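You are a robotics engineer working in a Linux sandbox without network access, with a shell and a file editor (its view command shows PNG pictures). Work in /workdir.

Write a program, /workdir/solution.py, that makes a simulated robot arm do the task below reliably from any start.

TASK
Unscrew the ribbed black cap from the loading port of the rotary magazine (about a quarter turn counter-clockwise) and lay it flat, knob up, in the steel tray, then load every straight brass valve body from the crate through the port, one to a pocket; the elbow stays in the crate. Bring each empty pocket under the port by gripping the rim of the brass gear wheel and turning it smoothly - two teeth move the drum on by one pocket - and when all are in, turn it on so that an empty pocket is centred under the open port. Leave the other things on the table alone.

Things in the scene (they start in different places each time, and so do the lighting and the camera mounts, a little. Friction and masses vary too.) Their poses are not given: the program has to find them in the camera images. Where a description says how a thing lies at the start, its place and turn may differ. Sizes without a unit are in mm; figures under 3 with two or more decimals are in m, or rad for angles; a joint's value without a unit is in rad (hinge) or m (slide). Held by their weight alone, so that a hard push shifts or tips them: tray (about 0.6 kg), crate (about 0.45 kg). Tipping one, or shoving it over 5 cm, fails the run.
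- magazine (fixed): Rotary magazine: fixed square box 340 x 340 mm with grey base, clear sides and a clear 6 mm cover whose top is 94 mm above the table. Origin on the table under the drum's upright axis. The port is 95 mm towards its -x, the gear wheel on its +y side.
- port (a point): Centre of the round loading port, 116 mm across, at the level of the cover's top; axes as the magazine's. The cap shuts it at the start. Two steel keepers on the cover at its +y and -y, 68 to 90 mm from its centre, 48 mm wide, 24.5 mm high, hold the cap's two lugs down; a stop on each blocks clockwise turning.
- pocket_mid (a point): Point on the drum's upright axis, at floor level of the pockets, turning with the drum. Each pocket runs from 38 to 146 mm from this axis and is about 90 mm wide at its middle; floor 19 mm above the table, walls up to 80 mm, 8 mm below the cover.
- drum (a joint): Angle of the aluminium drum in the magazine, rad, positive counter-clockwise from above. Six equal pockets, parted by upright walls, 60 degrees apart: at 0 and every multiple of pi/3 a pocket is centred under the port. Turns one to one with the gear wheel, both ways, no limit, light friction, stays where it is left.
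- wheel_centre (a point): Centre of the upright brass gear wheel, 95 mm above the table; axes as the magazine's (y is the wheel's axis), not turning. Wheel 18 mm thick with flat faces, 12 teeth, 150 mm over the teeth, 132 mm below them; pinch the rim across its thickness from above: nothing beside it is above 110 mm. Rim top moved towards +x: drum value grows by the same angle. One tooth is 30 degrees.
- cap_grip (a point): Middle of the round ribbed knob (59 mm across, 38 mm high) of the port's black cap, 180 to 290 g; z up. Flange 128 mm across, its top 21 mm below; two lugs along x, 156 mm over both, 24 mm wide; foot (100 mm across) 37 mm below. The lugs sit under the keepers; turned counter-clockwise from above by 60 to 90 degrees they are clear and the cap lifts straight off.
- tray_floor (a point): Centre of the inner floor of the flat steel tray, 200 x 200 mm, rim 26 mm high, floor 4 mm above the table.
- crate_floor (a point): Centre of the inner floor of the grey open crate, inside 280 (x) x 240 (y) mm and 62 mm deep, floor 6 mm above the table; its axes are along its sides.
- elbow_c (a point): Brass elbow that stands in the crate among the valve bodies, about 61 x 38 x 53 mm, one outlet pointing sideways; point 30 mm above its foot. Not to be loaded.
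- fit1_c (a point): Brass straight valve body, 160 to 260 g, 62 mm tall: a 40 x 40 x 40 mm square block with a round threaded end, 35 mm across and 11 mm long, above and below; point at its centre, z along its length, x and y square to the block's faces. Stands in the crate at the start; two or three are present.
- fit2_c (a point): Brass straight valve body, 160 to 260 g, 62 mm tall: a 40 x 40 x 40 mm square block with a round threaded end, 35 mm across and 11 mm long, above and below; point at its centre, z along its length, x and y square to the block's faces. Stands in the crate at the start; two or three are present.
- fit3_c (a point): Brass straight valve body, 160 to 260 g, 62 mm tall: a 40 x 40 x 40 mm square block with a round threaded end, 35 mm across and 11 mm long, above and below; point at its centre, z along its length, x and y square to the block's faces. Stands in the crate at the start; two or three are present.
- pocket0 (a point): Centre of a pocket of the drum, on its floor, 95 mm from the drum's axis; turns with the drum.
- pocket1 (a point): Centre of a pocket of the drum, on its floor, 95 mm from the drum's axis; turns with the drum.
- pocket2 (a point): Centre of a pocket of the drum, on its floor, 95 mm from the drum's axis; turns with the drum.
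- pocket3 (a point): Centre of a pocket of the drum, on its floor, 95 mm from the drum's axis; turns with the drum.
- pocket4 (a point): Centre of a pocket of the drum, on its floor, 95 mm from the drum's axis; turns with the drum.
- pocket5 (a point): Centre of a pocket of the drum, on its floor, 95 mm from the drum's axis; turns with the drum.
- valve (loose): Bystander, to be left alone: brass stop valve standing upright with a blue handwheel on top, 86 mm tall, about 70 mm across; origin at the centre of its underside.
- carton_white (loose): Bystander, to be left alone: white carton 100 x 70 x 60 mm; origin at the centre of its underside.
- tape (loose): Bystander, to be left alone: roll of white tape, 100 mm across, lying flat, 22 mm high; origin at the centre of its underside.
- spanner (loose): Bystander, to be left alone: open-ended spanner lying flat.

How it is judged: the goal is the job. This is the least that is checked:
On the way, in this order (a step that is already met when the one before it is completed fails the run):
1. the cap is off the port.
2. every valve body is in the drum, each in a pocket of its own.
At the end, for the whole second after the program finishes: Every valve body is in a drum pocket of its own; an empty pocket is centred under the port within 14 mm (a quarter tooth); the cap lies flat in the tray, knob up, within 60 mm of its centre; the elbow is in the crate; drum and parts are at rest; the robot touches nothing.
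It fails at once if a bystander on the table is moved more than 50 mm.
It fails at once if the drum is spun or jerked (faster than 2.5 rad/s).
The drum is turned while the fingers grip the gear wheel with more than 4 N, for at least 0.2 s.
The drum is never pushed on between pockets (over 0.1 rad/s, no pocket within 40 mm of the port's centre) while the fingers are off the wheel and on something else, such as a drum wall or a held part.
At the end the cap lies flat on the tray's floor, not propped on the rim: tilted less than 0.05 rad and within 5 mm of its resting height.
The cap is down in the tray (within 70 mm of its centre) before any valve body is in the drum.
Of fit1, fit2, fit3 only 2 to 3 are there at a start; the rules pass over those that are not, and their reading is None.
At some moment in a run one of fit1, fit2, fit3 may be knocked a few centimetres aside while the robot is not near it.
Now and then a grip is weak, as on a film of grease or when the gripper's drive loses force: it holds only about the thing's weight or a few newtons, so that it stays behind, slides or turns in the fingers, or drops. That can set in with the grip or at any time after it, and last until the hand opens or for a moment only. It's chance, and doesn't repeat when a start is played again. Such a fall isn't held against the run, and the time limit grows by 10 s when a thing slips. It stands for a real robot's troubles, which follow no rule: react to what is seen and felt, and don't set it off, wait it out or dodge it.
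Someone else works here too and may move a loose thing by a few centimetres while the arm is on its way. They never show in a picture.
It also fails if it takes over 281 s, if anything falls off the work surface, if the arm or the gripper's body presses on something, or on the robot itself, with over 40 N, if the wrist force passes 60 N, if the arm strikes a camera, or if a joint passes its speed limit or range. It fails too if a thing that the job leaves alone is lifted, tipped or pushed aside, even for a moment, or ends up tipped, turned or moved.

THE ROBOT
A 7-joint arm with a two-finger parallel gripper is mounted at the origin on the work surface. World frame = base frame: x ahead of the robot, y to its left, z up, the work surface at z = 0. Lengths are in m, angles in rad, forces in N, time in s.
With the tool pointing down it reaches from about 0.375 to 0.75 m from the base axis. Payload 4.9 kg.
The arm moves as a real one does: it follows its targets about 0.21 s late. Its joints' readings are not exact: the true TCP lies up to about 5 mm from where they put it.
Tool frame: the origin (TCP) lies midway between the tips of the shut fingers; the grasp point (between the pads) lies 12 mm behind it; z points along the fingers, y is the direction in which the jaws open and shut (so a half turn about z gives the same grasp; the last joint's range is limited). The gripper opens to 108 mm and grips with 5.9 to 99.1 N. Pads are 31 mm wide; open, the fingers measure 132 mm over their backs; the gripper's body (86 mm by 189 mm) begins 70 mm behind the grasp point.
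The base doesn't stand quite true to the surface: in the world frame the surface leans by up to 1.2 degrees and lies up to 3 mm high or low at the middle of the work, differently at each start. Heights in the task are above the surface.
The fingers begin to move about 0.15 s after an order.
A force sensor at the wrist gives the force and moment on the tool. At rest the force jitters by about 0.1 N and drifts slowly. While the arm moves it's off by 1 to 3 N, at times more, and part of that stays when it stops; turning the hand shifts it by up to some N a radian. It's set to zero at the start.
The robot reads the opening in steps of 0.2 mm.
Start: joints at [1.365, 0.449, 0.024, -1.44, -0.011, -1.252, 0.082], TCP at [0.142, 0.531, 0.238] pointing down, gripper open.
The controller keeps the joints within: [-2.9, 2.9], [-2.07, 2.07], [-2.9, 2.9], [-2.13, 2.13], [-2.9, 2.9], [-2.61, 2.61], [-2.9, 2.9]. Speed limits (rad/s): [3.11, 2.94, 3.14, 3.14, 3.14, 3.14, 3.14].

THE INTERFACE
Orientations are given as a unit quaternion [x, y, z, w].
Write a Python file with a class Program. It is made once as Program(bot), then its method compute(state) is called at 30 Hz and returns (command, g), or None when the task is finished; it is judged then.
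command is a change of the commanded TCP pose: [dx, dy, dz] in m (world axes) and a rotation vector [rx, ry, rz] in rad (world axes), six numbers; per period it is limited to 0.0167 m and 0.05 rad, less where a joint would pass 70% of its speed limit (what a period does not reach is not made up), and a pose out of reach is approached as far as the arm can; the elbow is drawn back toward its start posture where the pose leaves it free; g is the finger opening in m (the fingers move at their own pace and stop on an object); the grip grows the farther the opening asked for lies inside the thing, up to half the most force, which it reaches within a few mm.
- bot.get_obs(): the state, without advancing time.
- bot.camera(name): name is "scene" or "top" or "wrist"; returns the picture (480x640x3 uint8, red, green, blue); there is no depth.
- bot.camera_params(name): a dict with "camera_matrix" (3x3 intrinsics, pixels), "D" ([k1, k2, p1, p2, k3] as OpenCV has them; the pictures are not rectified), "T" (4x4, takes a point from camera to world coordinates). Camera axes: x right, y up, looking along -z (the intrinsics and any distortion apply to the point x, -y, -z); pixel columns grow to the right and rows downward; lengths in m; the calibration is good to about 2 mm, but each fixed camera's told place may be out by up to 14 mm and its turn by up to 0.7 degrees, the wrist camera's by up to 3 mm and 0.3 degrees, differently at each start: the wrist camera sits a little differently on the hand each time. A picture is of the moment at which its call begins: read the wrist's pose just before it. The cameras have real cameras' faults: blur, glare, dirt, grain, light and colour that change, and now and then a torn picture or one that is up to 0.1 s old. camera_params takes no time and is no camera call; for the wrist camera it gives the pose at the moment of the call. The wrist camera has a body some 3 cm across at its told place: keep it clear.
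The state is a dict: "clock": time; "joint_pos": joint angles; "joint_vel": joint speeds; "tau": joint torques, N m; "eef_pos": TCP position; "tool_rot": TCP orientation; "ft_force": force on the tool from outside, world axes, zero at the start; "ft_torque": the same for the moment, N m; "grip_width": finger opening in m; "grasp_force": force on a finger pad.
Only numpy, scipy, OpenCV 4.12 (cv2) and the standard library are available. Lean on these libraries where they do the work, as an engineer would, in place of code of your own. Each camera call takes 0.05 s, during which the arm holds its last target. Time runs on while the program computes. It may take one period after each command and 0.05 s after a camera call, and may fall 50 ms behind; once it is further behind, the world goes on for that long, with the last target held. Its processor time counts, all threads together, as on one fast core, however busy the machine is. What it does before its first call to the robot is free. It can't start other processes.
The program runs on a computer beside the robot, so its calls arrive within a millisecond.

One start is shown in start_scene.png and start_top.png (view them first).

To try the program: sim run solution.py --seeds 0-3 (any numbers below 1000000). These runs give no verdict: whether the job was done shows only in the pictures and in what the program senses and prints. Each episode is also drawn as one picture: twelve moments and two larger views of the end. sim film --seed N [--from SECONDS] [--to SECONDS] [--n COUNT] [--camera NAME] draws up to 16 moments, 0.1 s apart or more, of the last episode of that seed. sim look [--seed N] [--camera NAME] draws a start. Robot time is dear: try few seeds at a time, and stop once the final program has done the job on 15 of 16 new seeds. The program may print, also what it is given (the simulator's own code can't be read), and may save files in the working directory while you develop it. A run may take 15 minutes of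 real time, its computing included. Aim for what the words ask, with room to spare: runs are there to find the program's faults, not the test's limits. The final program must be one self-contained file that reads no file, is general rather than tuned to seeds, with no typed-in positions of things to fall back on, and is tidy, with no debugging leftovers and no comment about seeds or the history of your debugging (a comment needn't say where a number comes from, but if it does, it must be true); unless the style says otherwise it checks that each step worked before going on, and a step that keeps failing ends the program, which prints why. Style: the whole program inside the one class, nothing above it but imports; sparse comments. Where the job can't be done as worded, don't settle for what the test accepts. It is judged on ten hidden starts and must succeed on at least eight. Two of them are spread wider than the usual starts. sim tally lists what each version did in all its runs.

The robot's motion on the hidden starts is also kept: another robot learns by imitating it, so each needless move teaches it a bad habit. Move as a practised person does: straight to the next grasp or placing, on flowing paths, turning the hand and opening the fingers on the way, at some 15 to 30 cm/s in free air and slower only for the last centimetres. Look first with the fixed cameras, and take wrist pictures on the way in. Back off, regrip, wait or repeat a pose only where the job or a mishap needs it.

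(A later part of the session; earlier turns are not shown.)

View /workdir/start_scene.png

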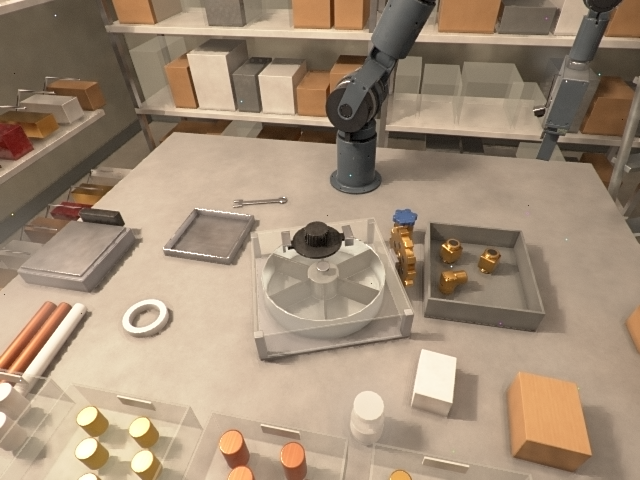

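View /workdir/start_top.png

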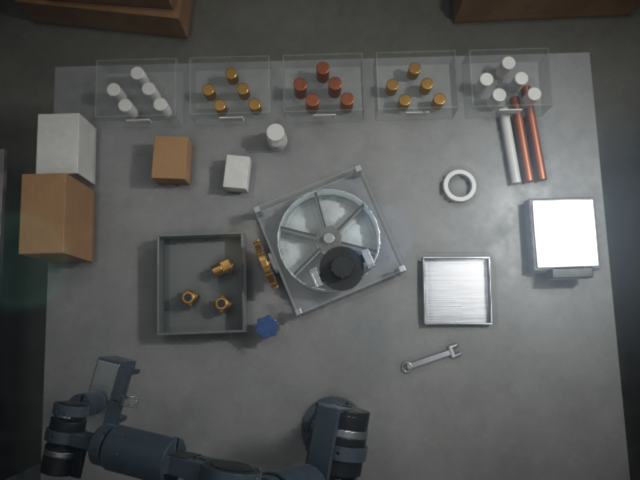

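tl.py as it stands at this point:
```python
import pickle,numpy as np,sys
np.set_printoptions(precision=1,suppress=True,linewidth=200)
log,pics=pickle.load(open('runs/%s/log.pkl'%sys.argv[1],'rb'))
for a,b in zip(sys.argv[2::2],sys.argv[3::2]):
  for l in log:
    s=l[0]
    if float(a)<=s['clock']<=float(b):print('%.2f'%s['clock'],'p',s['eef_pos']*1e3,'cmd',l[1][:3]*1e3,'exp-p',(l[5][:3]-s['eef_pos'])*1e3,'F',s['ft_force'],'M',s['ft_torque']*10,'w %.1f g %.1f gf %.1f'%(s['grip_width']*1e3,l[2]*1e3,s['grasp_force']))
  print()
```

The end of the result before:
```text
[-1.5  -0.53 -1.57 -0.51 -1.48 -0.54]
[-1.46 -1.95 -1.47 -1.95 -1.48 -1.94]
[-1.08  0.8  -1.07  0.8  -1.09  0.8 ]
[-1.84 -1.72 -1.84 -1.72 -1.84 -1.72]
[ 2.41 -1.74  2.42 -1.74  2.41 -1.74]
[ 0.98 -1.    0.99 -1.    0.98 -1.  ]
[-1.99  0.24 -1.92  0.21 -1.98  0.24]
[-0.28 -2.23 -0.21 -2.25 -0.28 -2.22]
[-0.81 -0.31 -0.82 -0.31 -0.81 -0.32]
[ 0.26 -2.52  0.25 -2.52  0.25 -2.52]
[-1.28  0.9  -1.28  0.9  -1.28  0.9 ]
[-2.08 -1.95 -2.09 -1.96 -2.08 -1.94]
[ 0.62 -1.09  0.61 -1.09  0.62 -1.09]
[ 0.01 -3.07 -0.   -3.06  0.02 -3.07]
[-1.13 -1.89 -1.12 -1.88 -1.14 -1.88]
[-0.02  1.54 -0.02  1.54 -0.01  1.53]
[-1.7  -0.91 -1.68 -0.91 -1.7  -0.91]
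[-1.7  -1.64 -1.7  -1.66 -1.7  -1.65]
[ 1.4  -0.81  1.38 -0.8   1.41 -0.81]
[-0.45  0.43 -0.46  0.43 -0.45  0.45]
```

```bash
cd /workdir; rm -rf runs; sim run dev.py --seeds 1,6; for r in runs/*; do echo $r; grep -v '  \. ' $r/log.txt | cut -c1-170; done
```

```text
seed 1: ran (65.47 s, 0.17 s of it while the program computed)
  peaks (forces smoothed over 0.04 s; joint_speed as a share of its limit): {'wrist_N': 28.6, 'joint_speed': 0.57}; upsets: ['fit2 knocked at 41.4 s']
  printed:
    id 72910 t 64.0 filled {0, 1, 2} drum 179.0
seed 6: ran (48.14 s, 0.16 s of it while the program computed)
  peaks (forces smoothed over 0.04 s; joint_speed as a share of its limit): {'wrist_N': 28.09, 'joint_speed': 0.57}; upsets: ['fit2 knocked at 26.8 s']
  printed:
    id 96275 t 46.7 filled {0, 1} drum 119.5
seed 1 drawn, picture: /workdir/pics/film_26_1.png
seed 6 drawn, picture: /workdir/pics/film_26_6.png
2 run
runs/72910
  5.10 travel arrived 4.7s hand [ 0.469 -0.124  0.123  0.115  0.002] shift [  3.9 -10.6   3. ] w 87.9 gf 0 Fmax 3 drum 18.2
  5.90 grip True 0.8s hand [ 0.469 -0.124  0.114  0.115 -0.   ] shift [  3.9 -10.6   3. ] w 58.4 gf 50 Fmax 1 drum 18.2
  7.67 take_cap True 7.3s hand [ 0.469 -0.124  0.115  1.429 -0.001] shift [  3.9 -10.6   3.6] w 58.4 gf 49 Fmax 6 drum 18.2
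 10.80 travel arrived 3.1s hand [ 0.49  -0.444  0.064  0.89  -0.001] shift [ 2.2 -6.3  0. ] w 58.7 gf 20 Fmax 4 drum 18.2
 11.53 set_down True 0.7s hand [ 0.49  -0.445  0.033  0.889 -0.   ] shift [0. 0. 0.] w 58.7 gf 15 Fmax 3 drum 18.2
 11.87 release None 0.3s hand [ 0.49  -0.445  0.032  0.889 -0.001] shift [0. 0. 0.] w 77.1 gf 0 Fmax 27 drum 18.2
 11.87 lay_cap True 4.2s hand [ 0.49  -0.445  0.032  0.889 -0.001] shift [0. 0. 0.] w 77.1 gf 0 Fmax 27 drum 18.2
 15.53 travel arrived 3.7s hand [0.552 0.084 0.155 0.105 0.151] shift [-0.3  0.7 -0. ] w 52.0 gf 0 Fmax 3 drum 15.7
 16.37 grip True 0.8s hand [0.55  0.084 0.145 0.108 0.15 ] shift [-0.3  0.8 -0. ] w 17.8 gf 50 Fmax 5 drum 15.7
 17.48 turn_wheel (np.float64(-0.11464319616978769), np.float64(-0.09999999999999998)) 1.1s hand [ 0.538  0.083  0.146  0.107 -0.097] shift [-0.2  0.9  0.2] w 18.0 gf 24 
 17.92 release None 0.4s hand [ 0.537  0.082  0.146  0.105 -0.099] shift [-0.2  0.9  0.2] w 36.6 gf 0 Fmax 7 drum 1.8
 20.18 travel arrived 2.3s hand [0.557 0.294 0.046 0.539 0.   ] shift [-0.9  4.2 -0.3] w 66.0 gf 0 Fmax 3 drum 1.8
 20.65 grip True 0.5s hand [ 0.557  0.294  0.037  0.539 -0.002] shift [-0.9  4.2 -0.3] w 39.9 gf 49 Fmax 9 drum 1.8
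 20.65 take_valve namespace(hand=array([ 0.   ,  0.   , -0.004,  0.   ,  0.   ,  0.   ]), width=0.04, kind='standing', cost=np.float64(0.00037525512709806966), opening=0.
 23.77 travel arrived 3.1s hand [ 0.471 -0.126  0.087  1.707 -0.   ] shift [ 0.2 -0.1 -0.3] w 39.9 gf 21 Fmax 7 drum 1.8
 24.23 set_down True 0.5s hand [ 0.47  -0.126  0.051  1.708  0.   ] shift [0. 0. 0.] w 39.9 gf 17 Fmax 3 drum 1.8
 24.47 release None 0.2s hand [ 0.47  -0.126  0.05   1.707  0.   ] shift [0. 0. 0.] w 46.3 gf 0 Fmax 31 drum 1.8
 24.47 put_valve True 3.8s hand [ 0.47  -0.126  0.05   1.707  0.   ] shift [0. 0. 0.] w 46.3 gf 0 Fmax 31 drum 1.8
 27.45 travel arrived 3.0s hand [ 0.514  0.08   0.15   0.109 -0.301] shift [ 0.  0. -0.] w 52.0 gf 0 Fmax 3 drum 1.5
 28.28 grip True 0.8s hand [ 0.517  0.081  0.138  0.109 -0.3  ] shift [ 0.   0.1 -0. ] w 17.8 gf 50 Fmax 10 drum 1.5
 30.32 turn_wheel (np.float64(0.512124981095688), np.float64(0.45)) 2.0s hand [0.565 0.086 0.136 0.108 0.453] shift [ 0.   0.1 -1.6] w 18.0 gf 23 Fmax 28 drum 59.2
 30.75 release None 0.4s hand [0.567 0.085 0.136 0.106 0.452] shift [ 0.   0.1 -1.6] w 36.6 gf 0 Fmax 8 drum 59.2
 33.38 travel arrived 2.6s hand [ 0.541  0.415  0.047  0.889 -0.001] shift [-0.  -0.2  0.2] w 66.0 gf 0 Fmax 3 drum 59.2
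 33.85 grip True 0.5s hand [ 0.542  0.414  0.037  0.893 -0.001] shift [-0.  -0.2  0.2] w 39.8 gf 50 Fmax 6 drum 59.2
 33.85 take_valve namespace(hand=array([ 0.   ,  0.   , -0.004,  0.   ,  0.   ,  0.   ]), width=0.04, kind='standing', cost=np.float64(1.0406085201478122e-05), opening=0.
 37.22 travel arrived 3.4s hand [ 0.47  -0.122  0.081  1.664 -0.   ] shift [ 0.1 -0.1 -0.2] w 39.9 gf 22 Fmax 7 drum 59.2
 37.65 set_down True 0.4s hand [ 0.47  -0.122  0.051  1.665  0.   ] shift [0. 0. 0.] w 39.9 gf 17 Fmax 3 drum 59.2
 37.88 release None 0.2s hand [ 0.47  -0.122  0.05   1.665  0.   ] shift [0. 0. 0.] w 46.3 gf 0 Fmax 30 drum 59.2
 37.88 put_valve True 4.0s hand [ 0.47  -0.122  0.05   1.665  0.   ] shift [0. 0. 0.] w 46.3 gf 0 Fmax 30 drum 59.2
 40.83 travel arrived 3.0s hand [ 0.513  0.08   0.148  0.11  -0.301] shift [-0.   0.1  0. ] w 52.0 gf 0 Fmax 3 drum 58.5
 41.67 grip True 0.8s hand [ 0.516  0.081  0.137  0.111 -0.3  ] shift [-0.1  0.1  0. ] w 17.8 gf 50 Fmax 11 drum 58.5
 43.77 turn_wheel (np.float64(0.543547888948594), np.float64(0.45)) 2.1s hand [0.566 0.086 0.135 0.109 0.454] shift [-0.1  0.  -1.6] w 18.0 gf 23 Fmax 29 drum 118.5
 44.20 release None 0.4s hand [0.568 0.085 0.134 0.107 0.452] shift [-0.1  0.  -1.6] w 36.6 gf 0 Fmax 9 drum 118.5
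 47.38 travel arrived 3.2s hand [0.401 0.463 0.044 0.015 0.002] shift [-36.1  47.8  -0.4] w 66.0 gf 0 Fmax 4 drum 118.5
 48.58 grip True 1.2s hand [ 0.401  0.464  0.037  0.015 -0.002] shift [-36.2  47.8  -0.4] w 45.8 gf 50 Fmax 11 drum 118.5
 48.58 take_valve None 4.4s hand [ 0.401  0.464  0.037  0.015 -0.002] shift [-36.2  47.8  -0.4] w 45.8 gf 50 Fmax 11 drum 118.5
 48.85 release None 0.3s hand [ 0.401  0.463  0.036  0.016 -0.001] shift [-36.2  47.8  -0.4] w 56.0 gf 0 Fmax 13 drum 118.5
 49.08 look_for_valve None 0.2s hand [ 0.401  0.463  0.035  0.016 -0.   ] shift [-36.2  47.8  -0.4] w 62.0 gf 0 Fmax 1 drum 118.5
 51.55 travel arrived 2.5s hand [0.401 0.459 0.043 1.63  0.   ] shift [0.3 0.1 0.4] w 66.0 gf 0 Fmax 2 drum 118.5
 52.02 grip True 0.5s hand [ 0.401  0.459  0.036  1.634 -0.001] shift [0.3 0.1 0.4] w 39.8 gf 49 Fmax 5 drum 118.5
 52.02 take_valve namespace(hand=array([ 0.   ,  0.   , -0.004,  1.571,  0.   ,  0.   ]), width=0.04, kind='standing', cost=np.float64(0.0014804322522448126), opening=0.0
 55.98 travel arrived 4.0s hand [ 0.47  -0.121  0.083  1.652  0.   ] shift [ 0.1 -0.2 -0.2] w 39.9 gf 22 Fmax 7 drum 118.5
 56.48 set_down True 0.5s hand [ 0.47  -0.121  0.049  1.653 -0.   ] shift [0. 0. 0.] w 39.9 gf 16 Fmax 3 drum 118.5
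 56.72 release None 0.2s hand [ 0.47  -0.121  0.048  1.653 -0.001] shift [0. 0. 0.] w 46.3 gf 0 Fmax 30 drum 118.5
 56.72 put_valve True 4.7s hand [ 0.47  -0.121  0.048  1.653 -0.001] shift [0. 0. 0.] w 46.3 gf 0 Fmax 30 drum 118.5
 59.73 travel arrived 3.0s hand [ 0.513  0.079  0.145  0.109 -0.298] shift [-0.   0.1  0.1] w 52.0 gf 0 Fmax 3 drum 119.0
 60.57 grip True 0.8s hand [ 0.516  0.081  0.137  0.111 -0.3  ] shift [-0.1  0.2  0.1] w 17.8 gf 50 Fmax 11 drum 119.0
 62.67 turn_wheel (np.float64(0.527836435022141), np.float64(0.45)) 2.1s hand [0.566 0.086 0.135 0.11  0.454] shift [ 0.1  0.1 -2.4] w 18.0 gf 23 Fmax 29 drum 179.0
 63.10 release None 0.4s hand [0.568 0.085 0.134 0.108 0.452] shift [ 0.1  0.1 -2.4] w 36.6 gf 0 Fmax 9 drum 179.0
 63.82 back_off None 0.7s hand [0.594 0.089 0.188 0.111 0.446] shift [0. 0. 0.] w 42.0 gf 0 Fmax 2 drum 179.0
runs/96275
  4.69 travel arrived 4.3s hand [ 0.533 -0.01   0.125  0.221  0.001] shift [1.7 1.1 4.1] w 87.9 gf 0 Fmax 3 drum -30.5
  5.49 grip True 0.8s hand [ 0.533 -0.01   0.115  0.22  -0.   ] shift [1.7 1.1 4.1] w 58.4 gf 50 Fmax 1 drum -30.5
  7.26 take_cap True 6.9s hand [ 0.533 -0.01   0.115  1.535 -0.001] shift [1.7 1.1 4.1] w 58.4 gf 50 Fmax 3 drum -30.5
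 10.89 travel arrived 3.6s hand [ 0.502 -0.412  0.062  0.59  -0.   ] shift [ 1.2 -4.5  0. ] w 58.7 gf 16 Fmax 4 drum -30.5
 11.66 set_down True 0.8s hand [ 0.502 -0.413  0.032  0.59  -0.   ] shift [0. 0. 0.] w 58.7 gf 15 Fmax 2 drum -30.5
 11.99 release None 0.3s hand [ 0.502 -0.413  0.032  0.59  -0.   ] shift [0. 0. 0.] w 77.1 gf 0 Fmax 31 drum -30.5
 11.99 lay_cap True 4.7s hand [ 0.502 -0.413  0.032  0.59  -0.   ] shift [0. 0. 0.] w 77.1 gf 0 Fmax 31 drum -30.5
 15.94 travel arrived 4.0s hand [ 0.569  0.2    0.154  0.215 -0.247] shift [0.3 0.4 0.2] w 52.0 gf 0 Fmax 3 drum -29.3
 16.77 grip True 0.8s hand [ 0.572  0.201  0.146  0.215 -0.25 ] shift [0.3 0.4 0.2] w 17.8 gf 50 Fmax 4 drum -29.3
 18.18 turn_wheel (np.float64(0.24578678316228386), np.float64(0.25)) 1.4s hand [0.595 0.206 0.145 0.215 0.248] shift [0.6 0.2 0.3] w 18.0 gf 23 Fmax 18 drum -0.2
 18.61 release None 0.4s hand [0.596 0.207 0.145 0.215 0.25 ] shift [0.6 0.2 0.3] w 36.6 gf 0 Fmax 11 drum -0.2
 21.26 travel arrived 2.6s hand [0.436 0.392 0.045 0.916 0.001] shift [0.4 1.5 0.5] w 66.0 gf 0 Fmax 3 drum -0.2
 21.73 grip True 0.5s hand [ 0.436  0.392  0.038  0.912 -0.   ] shift [0.4 1.5 0.5] w 39.9 gf 49 Fmax 5 drum -0.2
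 21.73 take_valve namespace(hand=array([ 0.   ,  0.   , -0.004,  0.   ,  0.   ,  0.   ]), width=0.04, kind='standing', cost=np.float64(9.107199758023277e-05), opening=0.0
 24.56 travel arrived 2.8s hand [ 0.534 -0.008  0.088  1.774 -0.001] shift [ 0.2  0.2 -0. ] w 39.9 gf 17 Fmax 7 drum -0.5
 25.19 set_down True 0.6s hand [ 0.534 -0.008  0.048  1.777  0.   ] shift [0. 0. 0.] w 39.9 gf 13 Fmax 3 drum -0.5
 25.43 release None 0.2s hand [ 0.534 -0.008  0.047  1.777  0.   ] shift [0. 0. 0.] w 46.3 gf 0 Fmax 31 drum -0.5
 25.43 put_valve True 3.7s hand [ 0.534 -0.008  0.047  1.777  0.   ] shift [0. 0. 0.] w 46.3 gf 0 Fmax 31 drum -0.5
 28.61 travel arrived 3.2s hand [ 0.556  0.195  0.147  0.221 -0.445] shift [0.1 0.1 0.2] w 52.0 gf 0 Fmax 2 drum -0.8
 29.44 grip True 0.8s hand [ 0.56   0.199  0.14   0.22  -0.448] shift [0.1 0.4 0.2] w 17.8 gf 49 Fmax 15 drum -0.8
 31.54 turn_wheel (np.float64(0.5327268475862291), np.float64(0.3)) 2.1s hand [0.608 0.209 0.137 0.222 0.307] shift [ 0.3 -0.6 -1.2] w 18.0 gf 25 Fmax 30 drum 59.3
 31.98 release None 0.4s hand [0.611 0.207 0.136 0.221 0.304] shift [ 0.3 -0.6 -1.2] w 36.6 gf 0 Fmax 10 drum 59.3
 34.71 travel arrived 2.7s hand [0.395 0.47  0.047 0.832 0.003] shift [ 0.5 -0.9  1. ] w 66.0 gf 0 Fmax 3 drum 59.3
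 35.17 grip True 0.5s hand [0.395 0.47  0.039 0.818 0.002] shift [ 0.5 -0.9  1. ] w 39.9 gf 49 Fmax 7 drum 59.3
 35.17 take_valve namespace(hand=array([-0.008,  0.   , -0.004,  0.   ,  0.   ,  0.   ]), width=0.04, kind='standing', cost=np.float64(0.002848697243647272), opening=0.06
 38.33 travel arrived 3.2s hand [ 0.535 -0.008  0.085  1.773  0.002] shift [ 0.1  0.3 -0. ] w 40.1 gf 19 Fmax 6 drum 58.9
 38.96 set_down True 0.6s hand [ 0.534 -0.009  0.048  1.774  0.003] shift [0. 0. 0.] w 40.1 gf 11 Fmax 3 drum 58.9
 39.19 release None 0.2s hand [ 0.534 -0.009  0.047  1.778  0.005] shift [0. 0. 0.] w 46.3 gf 0 Fmax 18 drum 58.9
 39.19 put_valve True 4.0s hand [ 0.534 -0.009  0.047  1.778  0.005] shift [0. 0. 0.] w 46.3 gf 0 Fmax 18 drum 58.9
 42.38 travel arrived 3.2s hand [ 0.556  0.195  0.147  0.223 -0.443] shift [0.1 0.1 0.2] w 52.0 gf 0 Fmax 3 drum 58.8
 43.21 grip True 0.8s hand [ 0.56   0.199  0.14   0.222 -0.445] shift [-0.   0.5  0.2] w 18.0 gf 49 Fmax 17 drum 58.8
 45.31 turn_wheel (np.float64(0.5355682436084759), np.float64(0.3)) 2.1s hand [0.608 0.209 0.137 0.225 0.309] shift [ 0.2 -0.8 -1. ] w 18.0 gf 26 Fmax 30 drum 119.5
 45.74 release None 0.4s hand [0.611 0.207 0.137 0.223 0.306] shift [ 0.2 -0.8 -1. ] w 36.6 gf 0 Fmax 11 drum 119.5
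 46.46 back_off None 0.7s hand [0.629 0.212 0.194 0.225 0.301] shift [0. 0. 0.] w 42.0 gf 0 Fmax 2 drum 119.5
```

View /workdir/pics/film_26_1.png

```bash
cd /workdir; awk '$1>43.7 && $1<50.5' runs/72910/log.txt | cut -c1-150; awk '$1>7.5 && $1<11' runs/72910/log.txt | cut -c1-150; grep -hE 'full_p|cap_in|lug' runs/*/log.txt; python3 tl.py 96275 28.9 32 | awk 'NR%3==0'
cat > sheet.py <<'E'
import sys,pickle,cv2,numpy as np
r=sys.argv[1];log,pics=pickle.load(open('runs/%s/log.pkl'%r,'rb'));ims=[]
for k in map(int,sys.argv[2:]):
    im=cv2.imread('runs/%s/%03d.jpg'%(r,k));n=pics[k]['n'];im=im[:320] if n=='wrist' else im[80:400]
    cv2.putText(im,'%d %s %.2f'%(k,n,pics[k]['st']['clock']),(5,315),0,.6,(0,255,255));ims.append(im)
ims+=[ims[0]*0]*2
cv2.imwrite('m.png',np.vstack([np.hstack(ims[k:k+3]) for k in range(0,len(ims)-2,3)]))
E
```

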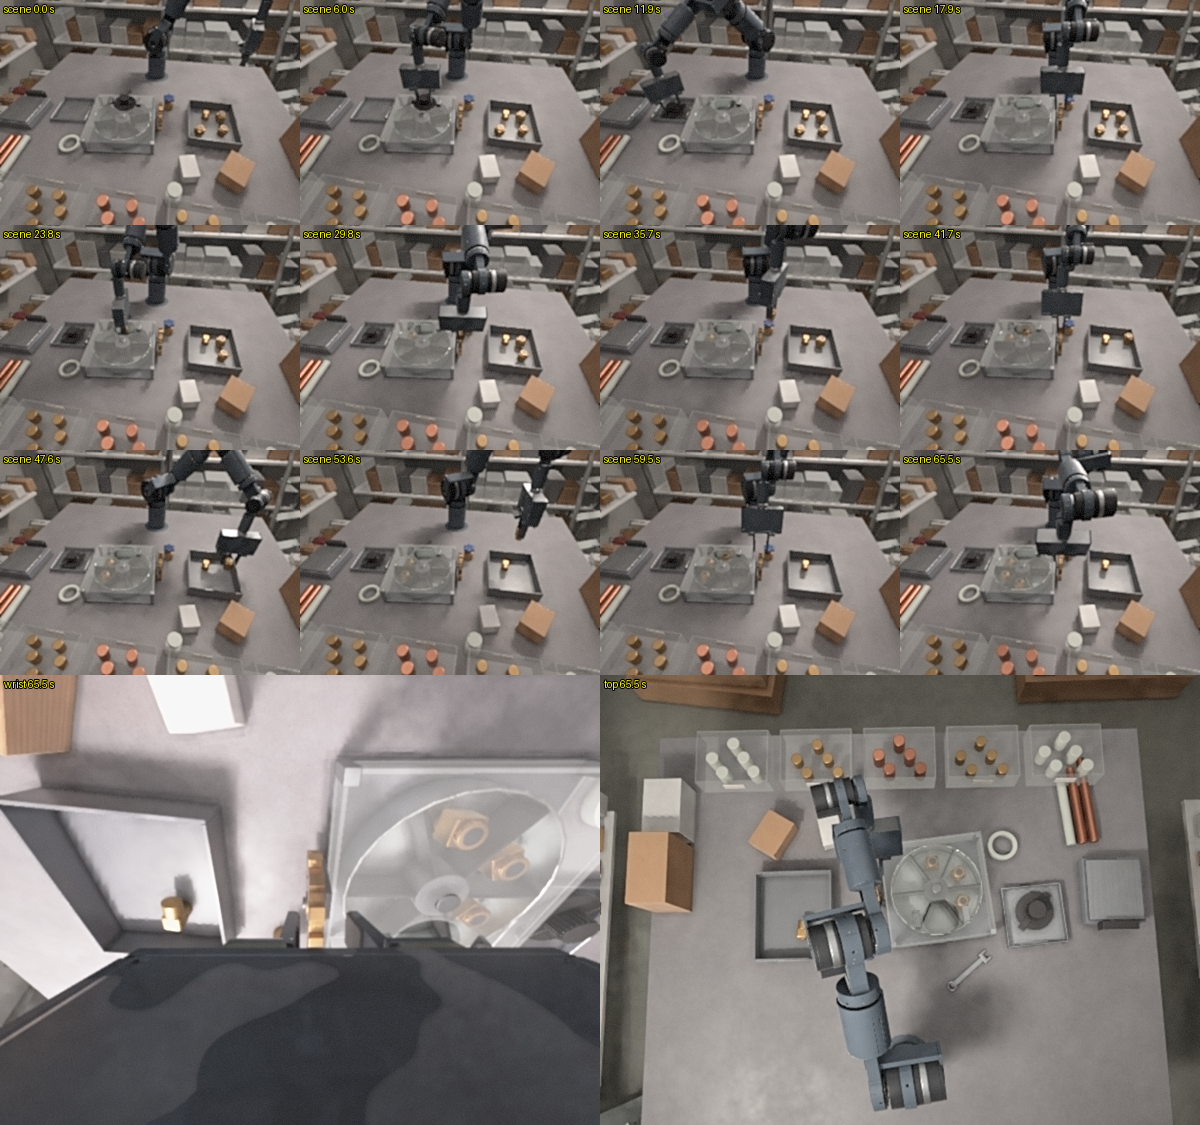

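```text
 43.77      . drum_angle 133   (-0.017, np.float32(1.848514))
 43.77      . drum_angle 133   (-0.026, np.float32(3.4349275))
 43.77      . full_pockets 133   ({0}, {4, 5})
 43.77      . full_pockets 133   (set(), {0, 1, 2, 3, 4, 5})
 43.77 turn_wheel (np.float64(0.543547888948594), np.float64(0.45)) 2.1s hand [0.566 0.086 0.135 0.109 0.454] shift [-0.1  0.  -1.6] w 18.0 gf 23 Fmax
 44.20 release None 0.4s hand [0.568 0.085 0.134 0.107 0.452] shift [-0.1  0.  -1.6] w 36.6 gf 0 Fmax 9 drum 118.5
 44.20      . fit_edges 134   (array([ 0.494, -0.442,  0.003,  0.075,  0.   ,  0.   ]), 0.843)
 44.20      . find_tray 134   True
 44.20      . fit_edges 134   (array([ 0.493, -0.44 ,  0.044,  0.   ,  0.   ,  0.   ]), 0.902)
 44.20      . lug_angle 134   2.4609142453120048
 44.20      . cap_in_tray 134   True
 44.20      . choose_grasp 134   namespace(hand=array([ 0.   ,  0.   , -0.004,  0.   ,  0.   ,  0.   ]), width=0.04, kind='standing', cost=np.float64(
 44.20      . choose_grasp 134   namespace(hand=array([ 0.   ,  0.   , -0.004,  0.   ,  0.   ,  0.   ]), width=0.04, kind='standing', cost=np.float64(
 44.20      . watch_parts 135   False
 44.47      . watch_parts 136   False
 44.75      . watch_parts 137   False
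 45.03      . watch_parts 138   False
 45.32      . watch_parts 139   False
 45.60      . fit_brass 140  elbow (array([0.43 , 0.334, 0.04 , 6.153, 0.   , 0.   ]), 0.064, 1.0)
 45.60      . watch_parts 140   False
 45.88      . fit_brass 141  elbow (array([0.428, 0.335, 0.04 , 6.176, 0.   , 0.   ]), 0.008, 0.532)
 45.88      . fit_brass 141  standing (array([0.418, 0.442, 0.04 , 0.725, 0.   , 0.   ]), 0.7, 1.0)
 45.88      . fit_brass 141  standing (array([ 0.399,  0.466,  0.04 , -0.037,  0.   ,  0.   ]), 0.138, 1.0)
 45.88      . fit_brass 141  lying (array([0.388, 0.472, 0.029, 0.003, 0.   , 0.   ]), 0.094, 1.0)
 45.88      . find_lost 141   1
 45.88      . fit_edges 141   (array([0.492, 0.36 , 0.003, 0.004, 0.   , 0.   ]), 0.495)
 45.88      . watch_parts 141   False
 46.17      . fit_brass 142  elbow (array([0.431, 0.335, 0.04 , 6.218, 0.   , 0.   ]), 0.021, 1.0)
 46.17      . fit_brass 142  standing (array([0.401, 0.465, 0.04 , 0.055, 0.   , 0.   ]), 0.122, 1.0)
 46.17      . fit_edges 142   (array([0.492, 0.361, 0.003, 0.007, 0.   , 0.   ]), 0.371)
 46.17      . watch_parts 142   False
 46.45      . fit_brass 143  elbow (array([0.431, 0.336, 0.04 , 6.216, 0.   , 0.   ]), 0.05, 1.0)
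 46.45      . fit_brass 143  standing (array([0.401, 0.464, 0.04 , 0.016, 0.   , 0.   ]), 0.091, 0.81)
 46.45      . fit_edges 143   (array([ 0.486,  0.364,  0.003, -0.01 ,  0.   ,  0.   ]), 0.314)
 46.45      . watch_parts 143   False
 46.73      . fit_brass 144  elbow (array([0.43 , 0.337, 0.04 , 6.203, 0.   , 0.   ]), 0.051, 1.0)
 46.73      . fit_brass 144  standing (array([0.401, 0.463, 0.04 , 0.012, 0.   , 0.   ]), 0.072, 1.0)
 46.73      . fit_edges 144   (array([0.478, 0.366, 0.003, 0.003, 0.   , 0.   ]), 0.193)
 46.73      . watch_parts 144   True
 47.38 travel arrived 3.2s hand [0.401 0.463 0.044 0.015 0.002] shift [-36.1  47.8  -0.4] w 66.0 gf 0 Fmax 4 drum 118.5
 48.58 grip True 1.2s hand [ 0.401  0.464  0.037  0.015 -0.002] shift [-36.2  47.8  -0.4] w 45.8 gf 50 Fmax 11 drum 118.5
 48.58 take_valve None 4.4s hand [ 0.401  0.464  0.037  0.015 -0.002] shift [-36.2  47.8  -0.4] w 45.8 gf 50 Fmax 11 drum 118.5
 48.85 release None 0.3s hand [ 0.401  0.463  0.036  0.016 -0.001] shift [-36.2  47.8  -0.4] w 56.0 gf 0 Fmax 13 drum 118.5
 49.08      . fit_brass 145  standing (array([ 0.401,  0.459,  0.04 , -0.076,  0.   ,  0.   ]), 0.029, 0.638)
 49.08      . fit_brass 145  lying (array([0.388, 0.46 , 0.029, 2.969, 0.   , 0.   ]), 0.103, 0.462)
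 49.08      . fit_brass 145  standing (array([0.544, 0.723, 0.034, 0.238, 0.   , 0.   ]), 0.344, 0.613)
 49.08      . fit_brass 145  lying (array([0.547, 0.726, 0.023, 0.055, 0.   , 0.   ]), 0.13, 0.81)
 49.08      . find_lost 145   1
 49.08      . fit_edges 145   (array([0.486, 0.362, 0.003, 0.006, 0.   , 0.   ]), 0.103)
 49.08      . watch_parts 145   True
 49.08 look_for_valve None 0.2s hand [ 0.401  0.463  0.035  0.016 -0.   ] shift [-36.2  47.8  -0.4] w 62.0 gf 0 Fmax 1 drum 118.5
 49.08      . choose_grasp 145   namespace(hand=array([ 0.   ,  0.   , -0.004,  1.571,  0.   ,  0.   ]), width=0.04, kind='standing', cost=np.float64(
 49.08      . fit_brass 146  standing (array([ 0.4  ,  0.459,  0.04 , -0.067,  0.   ,  0.   ]), 0.034, 0.605)
 49.08      . fit_edges 146   (array([0.486, 0.362, 0.003, 0.005, 0.   , 0.   ]), 0.104)
 49.08      . watch_parts 146   True
 49.98      . fit_brass 147  elbow (array([0.432, 0.334, 0.039, 6.209, 0.   , 0.   ]), 0.058, 1.0)
 49.98      . fit_brass 147  standing (array([0.401, 0.46 , 0.04 , 0.065, 0.   , 0.   ]), 0.091, 1.0)
 49.98      . fit_edges 147   (array([0.488, 0.365, 0.003, 0.02 , 0.   , 0.   ]), 0.239)
 49.98      . watch_parts 147   True
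 50.27      . fit_brass 148  elbow (array([0.431, 0.332, 0.04 , 6.273, 0.   , 0.   ]), 0.017, 0.666)
 50.27      . fit_brass 148  standing (array([0.402, 0.459, 0.04 , 0.078, 0.   , 0.   ]), 0.11, 1.0)
 50.27      . fit_edges 148   (array([ 0.489,  0.367,  0.003, -0.001,  0.   ,  0.   ]), 0.272)
 50.27      . watch_parts 148   True
  7.67 take_cap True 7.3s hand [ 0.469 -0.124  0.115  1.429 -0.001] shift [  3.9 -10.6   3.6] w 58.4 gf 49 Fmax 6 drum 18.2
  7.67      . fit_edges 19   (array([ 0.487, -0.443,  0.003,  0.126,  0.   ,  0.   ]), 0.757)
  7.67      . find_tray 19   True
  7.67      . watch_tray 19   True
  7.93      . fit_edges 21   (array([ 0.487, -0.443,  0.003,  0.13 ,  0.   ,  0.   ]), 0.737)
  7.93      . find_tray 21   True
  7.93      . watch_tray 21   True
  8.20      . fit_edges 23   (array([ 0.487, -0.443,  0.003,  0.13 ,  0.   ,  0.   ]), 0.734)
  8.20      . find_tray 23   True
  8.20      . watch_tray 23   True
  8.47      . fit_edges 25   (array([ 0.482, -0.443,  0.003,  0.112,  0.   ,  0.   ]), 0.776)
  8.47      . find_tray 25   True
  8.47      . watch_tray 25   True
  8.73      . fit_edges 27   (array([ 0.486, -0.443,  0.003,  0.124,  0.   ,  0.   ]), 0.733)
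  8.73      . find_tray 27   True
  8.73      . watch_tray 27   True
  9.00      . fit_edges 29   (array([ 0.486, -0.443,  0.003,  0.125,  0.   ,  0.   ]), 0.77)
  9.00      . find_tray 29   True
  9.00      . watch_tray 29   True
  9.27      . fit_edges 31   (array([ 0.49 , -0.445,  0.003,  0.107,  0.   ,  0.   ]), 0.704)
  9.27      . find_tray 31   True
  9.27      . watch_tray 31   True
  9.53      . fit_edges 33   (array([ 0.565, -0.394,  0.003, -0.068,  0.   ,  0.   ]), 0.13)
  9.53      . find_tray 33   False
  9.53      . watch_tray 33   False
  9.80      . fit_edges 35   (array([ 0.568, -0.384,  0.003,  0.001,  0.   ,  0.   ]), 0.192)
  9.80      . find_tray 35   False
  9.80      . watch_tray 35   False
 10.07      . fit_edges 37   (array([ 0.568, -0.39 ,  0.003,  0.106,  0.   ,  0.   ]), 0.303)
 10.07      . find_tray 37   False
 10.07      . watch_tray 37   False
 10.33      . fit_edges 39   (array([ 0.481, -0.402,  0.003,  0.14 ,  0.   ,  0.   ]), 0.219)
 10.33      . find_tray 39   False
 10.33      . watch_tray 39   False
 10.60      . fit_edges 41   (array([ 0.479, -0.402,  0.003,  0.093,  0.   ,  0.   ]), 0.303)
 10.60      . find_tray 41   False
 10.60      . watch_tray 41   False
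 10.80 travel arrived 3.1s hand [ 0.49  -0.444  0.064  0.89  -0.001] shift [ 2.2 -6.3  0. ] w 58.7 gf 20 Fmax 4 drum 18.2
 17.48      . full_pockets 58   (set(), {2, 3, 4})
 17.48      . full_pockets 58   (set(), {0, 1, 2, 3, 4, 5})
 17.92      . lug_angle 59   2.4609142453120048
 17.92      . cap_in_tray 59   True
 24.47      . full_pockets 76   ({0}, {1, 2})
 30.32      . full_pockets 94   (set(), {3, 4})
 30.32      . full_pockets 94   (set(), {0, 1, 2, 3, 4, 5})
 30.75      . lug_angle 95   2.4609142453120048
 30.75      . cap_in_tray 95   True
 37.88      . full_pockets 115   ({1}, {2, 3})
 43.77      . full_pockets 133   ({0}, {4, 5})
 43.77      . full_pockets 133   (set(), {0, 1, 2, 3, 4, 5})
 44.20      . lug_angle 134   2.4609142453120048
 44.20      . cap_in_tray 134   True
 56.72      . full_pockets 163   ({2}, {3, 4})
 62.67      . full_pockets 181   ({0}, {0, 5})
 62.67      . full_pockets 181   (set(), {0, 1, 2, 3, 4, 5})
 63.10      . lug_angle 182   2.4609142453120048
 63.10      . cap_in_tray 182   True
 18.18      . full_pockets 62   (set(), {2, 3, 4})
 18.18      . full_pockets 62   (set(), {0, 1, 2, 3, 4, 5})
 18.61      . lug_angle 63   2.1467549799530254
 18.61      . cap_in_tray 63   True
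 25.43      . full_pockets 80   ({0}, {1, 2})
 31.54      . full_pockets 98   (set(), {3, 4})
 31.54      . full_pockets 98   (set(), {0, 1, 2, 3, 4, 5})
 31.98      . lug_angle 99   2.1467549799530254
 31.98      . cap_in_tray 99   True
 39.19      . full_pockets 118   ({1}, {2, 3})
 45.31      . full_pockets 136   ({0}, {4, 5})
 45.31      . full_pockets 136   ({0}, {0, 1, 2, 3, 4, 5})
 45.74      . lug_angle 137   2.1467549799530254
 45.74      . cap_in_tray 137   True
28.98 p [560.1 197.6 140.8] cmd [560.2 198.4 140.5] exp-p [-0.   0.7 -0.1] F [-0.1 -0.1  0. ] M [-1.6  5.5  0.1] w 29.4 g 22.6 gf 0.0
29.07 p [560.1 197.6 140.4] cmd [560.2 198.4 140.5] exp-p [-0.   0.8  0.2] F [-0.1 -0.2  0.2] M [-1.7  5.6  0. ] w 25.3 g 20.2 gf 0.0
29.18 p [560.2 197.5 140.1] cmd [560.2 198.4 140.5] exp-p [-0.   0.9  0.4] F [ 0.1 -0.6  0.2] M [-1.7  5.5  0.1] w 22.9 g 17.8 gf 0.0
29.27 p [560.1 197.8 139.9] cmd [560.1 198.4 140.5] exp-p [0.  0.6 0.6] F [-4.8  4.5  5.1] M [10.5 10.9  5.3] w 20.5 g 15.4 gf 3.0
29.38 p [560.  199.  139.7] cmd [560.1 198.6 140.5] exp-p [ 0.2 -0.6  0.8] F [-6.   7.5  6.7] M [15.  12.2  7.3] w 18.1 g 13.8 gf 4.0
29.48 p [560.  199.  139.7] cmd [560.1 198.7 140.5] exp-p [ 0.2 -0.6  0.8] F [-9.4  4.6 12.8] M [14.6 14.4  2.1] w 17.8 g 17.3 gf 49.5
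29.57 p [560.  199.  139.7] cmd [560.5 198.8 140.7] exp-p [ 0.2 -0.5  0.8] F [-9.4  4.4 12.9] M [14.1 14.7  1.8] w 17.8 g 17.3 gf 49.5
29.68 p [559.9 199.  139.7] cmd [561.8 199.  141.4] exp-p [ 0.3 -0.4  0.8] F [-8.4  4.5 13.4] M [14.  10.2  2.4] w 18.0 g 17.4 gf 30.1
29.82 p [560.5 199.1 140. ] cmd [564.4 199.6 142.5] exp-p [ 0.6 -0.3  1. ] F [-2.2  4.2  1.3] M [10.3  8.2  1.2] w 18.0 g 17.4 gf 24.5
29.93 p [561.2 199.2 140.4] cmd [568.6 200.5 144. ] exp-p [ 0.9 -0.1  1.1] F [-3.5  5.4  1.2] M [11.9  9.7  1.5] w 18.0 g 17.4 gf 24.2
30.02 p [562.7 199.5 141.2] cmd [573.5 201.5 145.3] exp-p [1.6 0.1 1.3] F [-7.7  2.4  6.9] M [ 8.1 16.1  0.3] w 18.0 g 17.4 gf 24.3
30.18 p [567.2 200.2 142.8] cmd [578.3 202.5 146.5] exp-p [2.5 0.5 1.4] F [-19.6   0.6  22. ] M [ 6.6 34.3 -0.1] w 18.0 g 17.4 gf 23.3
30.27 p [570.4 200.8 143.8] cmd [583.2 203.5 147. ] exp-p [2.7 0.6 1.4] F [-15.2   1.1  14.4] M [ 6.1 33.3 -0.6] w 18.0 g 17.4 gf 23.4
30.38 p [573.5 201.4 144.5] cmd [588.1 204.5 147. ] exp-p [3.6 0.9 1.6] F [-17.1  -1.6  13.2] M [ 2.1 36.9 -2.2] w 18.0 g 17.4 gf 23.6
30.52 p [581.9 203.1 145.2] cmd [593.1 205.5 146.4] exp-p [1.7 0.5 1.6] F [-10.6   0.   12.1] M [ 5.4 26.9 -3. ] w 18.0 g 17.4 gf 23.5
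30.62 p [584.7 203.6 145.1] cmd [598.  206.5 145.1] exp-p [2.7 0.7 1.7] F [-10.7  -0.5   1.4] M [ 2.  27.  -3.9] w 18.0 g 17.4 gf 23.8
30.77 p [590.6 204.9 144.4] cmd [602.7 207.4 143.4] exp-p [3.5 0.9 1.5] F [-12.7  -1.8  11.1] M [-0.7 33.4 -4.8] w 18.0 g 17.4 gf 24.3
30.88 p [595.7 206.  143.2] cmd [606.8 208.2 141.4] exp-p [2.2 0.5 1.8] F [-9.7 -0.3  3.2] M [ 3.5 26.8 -5.3] w 18.0 g 17.4 gf 23.9
30.98 p [598.2 206.6 142.2] cmd [609.6 208.7 139.5] exp-p [3.4 0.6 1.4] F [-12.8  -1.7   1.2] M [ 0.  32.3 -6.2] w 18.0 g 17.4 gf 24.6
31.12 p [604.6 208.  139.3] cmd [610.9 208.9 138.6] exp-p [2.2 0.2 1.8] F [-7.2  0.9 11.2] M [ 3.5 25.  -7.5] w 18.0 g 17.4 gf 24.7
31.23 p [607.  208.6 137.8] cmd [611.2 208.9 138.4] exp-p [ 1.8 -0.   2.1] F [-8.1  3.3  9.5] M [ 7.2 24.  -8.8] w 18.0 g 17.4 gf 24.5
31.32 p [607.8 208.8 137.2] cmd [611.2 208.9 138.4] exp-p [ 2.3 -0.   1.9] F [-8.1  4.2 10.7] M [ 7.6 25.3 -9.6] w 18.0 g 17.4 gf 24.6
31.48 p [608.3 208.9 136.9] cmd [611.1 208.8 138.3] exp-p [ 2.7 -0.1  1.7] F [-9.2  4.   5.2] M [ 8.3 21.7 -9.9] w 18.0 g 17.4 gf 24.6
31.68 p [608.3 208.9 136.8] cmd [611.1 208.8 138.3] exp-p [ 2.8 -0.1  1.6] F [-8.9  4.1  1.5] M [ 8.  17.9 -9.7] w 18.0 g 42.0 gf 24.7
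31.77 p [608.4 208.9 136.8] cmd [611.1 208.8 138.3] exp-p [ 2.7 -0.1  1.5] F [-8.7  4.4  2.2] M [  9.   18.3 -10. ] w 18.0 g 42.0 gf 24.6
31.88 p [610.5 207.6 136.6] cmd [611.1 208.8 138.3] exp-p [0.6 1.2 1.7] F [ 0.3 -0.5  0.2] M [ 0.4 -4.5  0.1] w 24.3 g 42.0 gf 0.0
31.98 p [611.  207.1 136.5] cmd [611.1 208.8 138.4] exp-p [0.1 1.8 1.8] F [-0.3 -0.2 -0.2] M [ 0.5 -4.2 -0.1] w 36.6 g 42.0 gf 0.0
```

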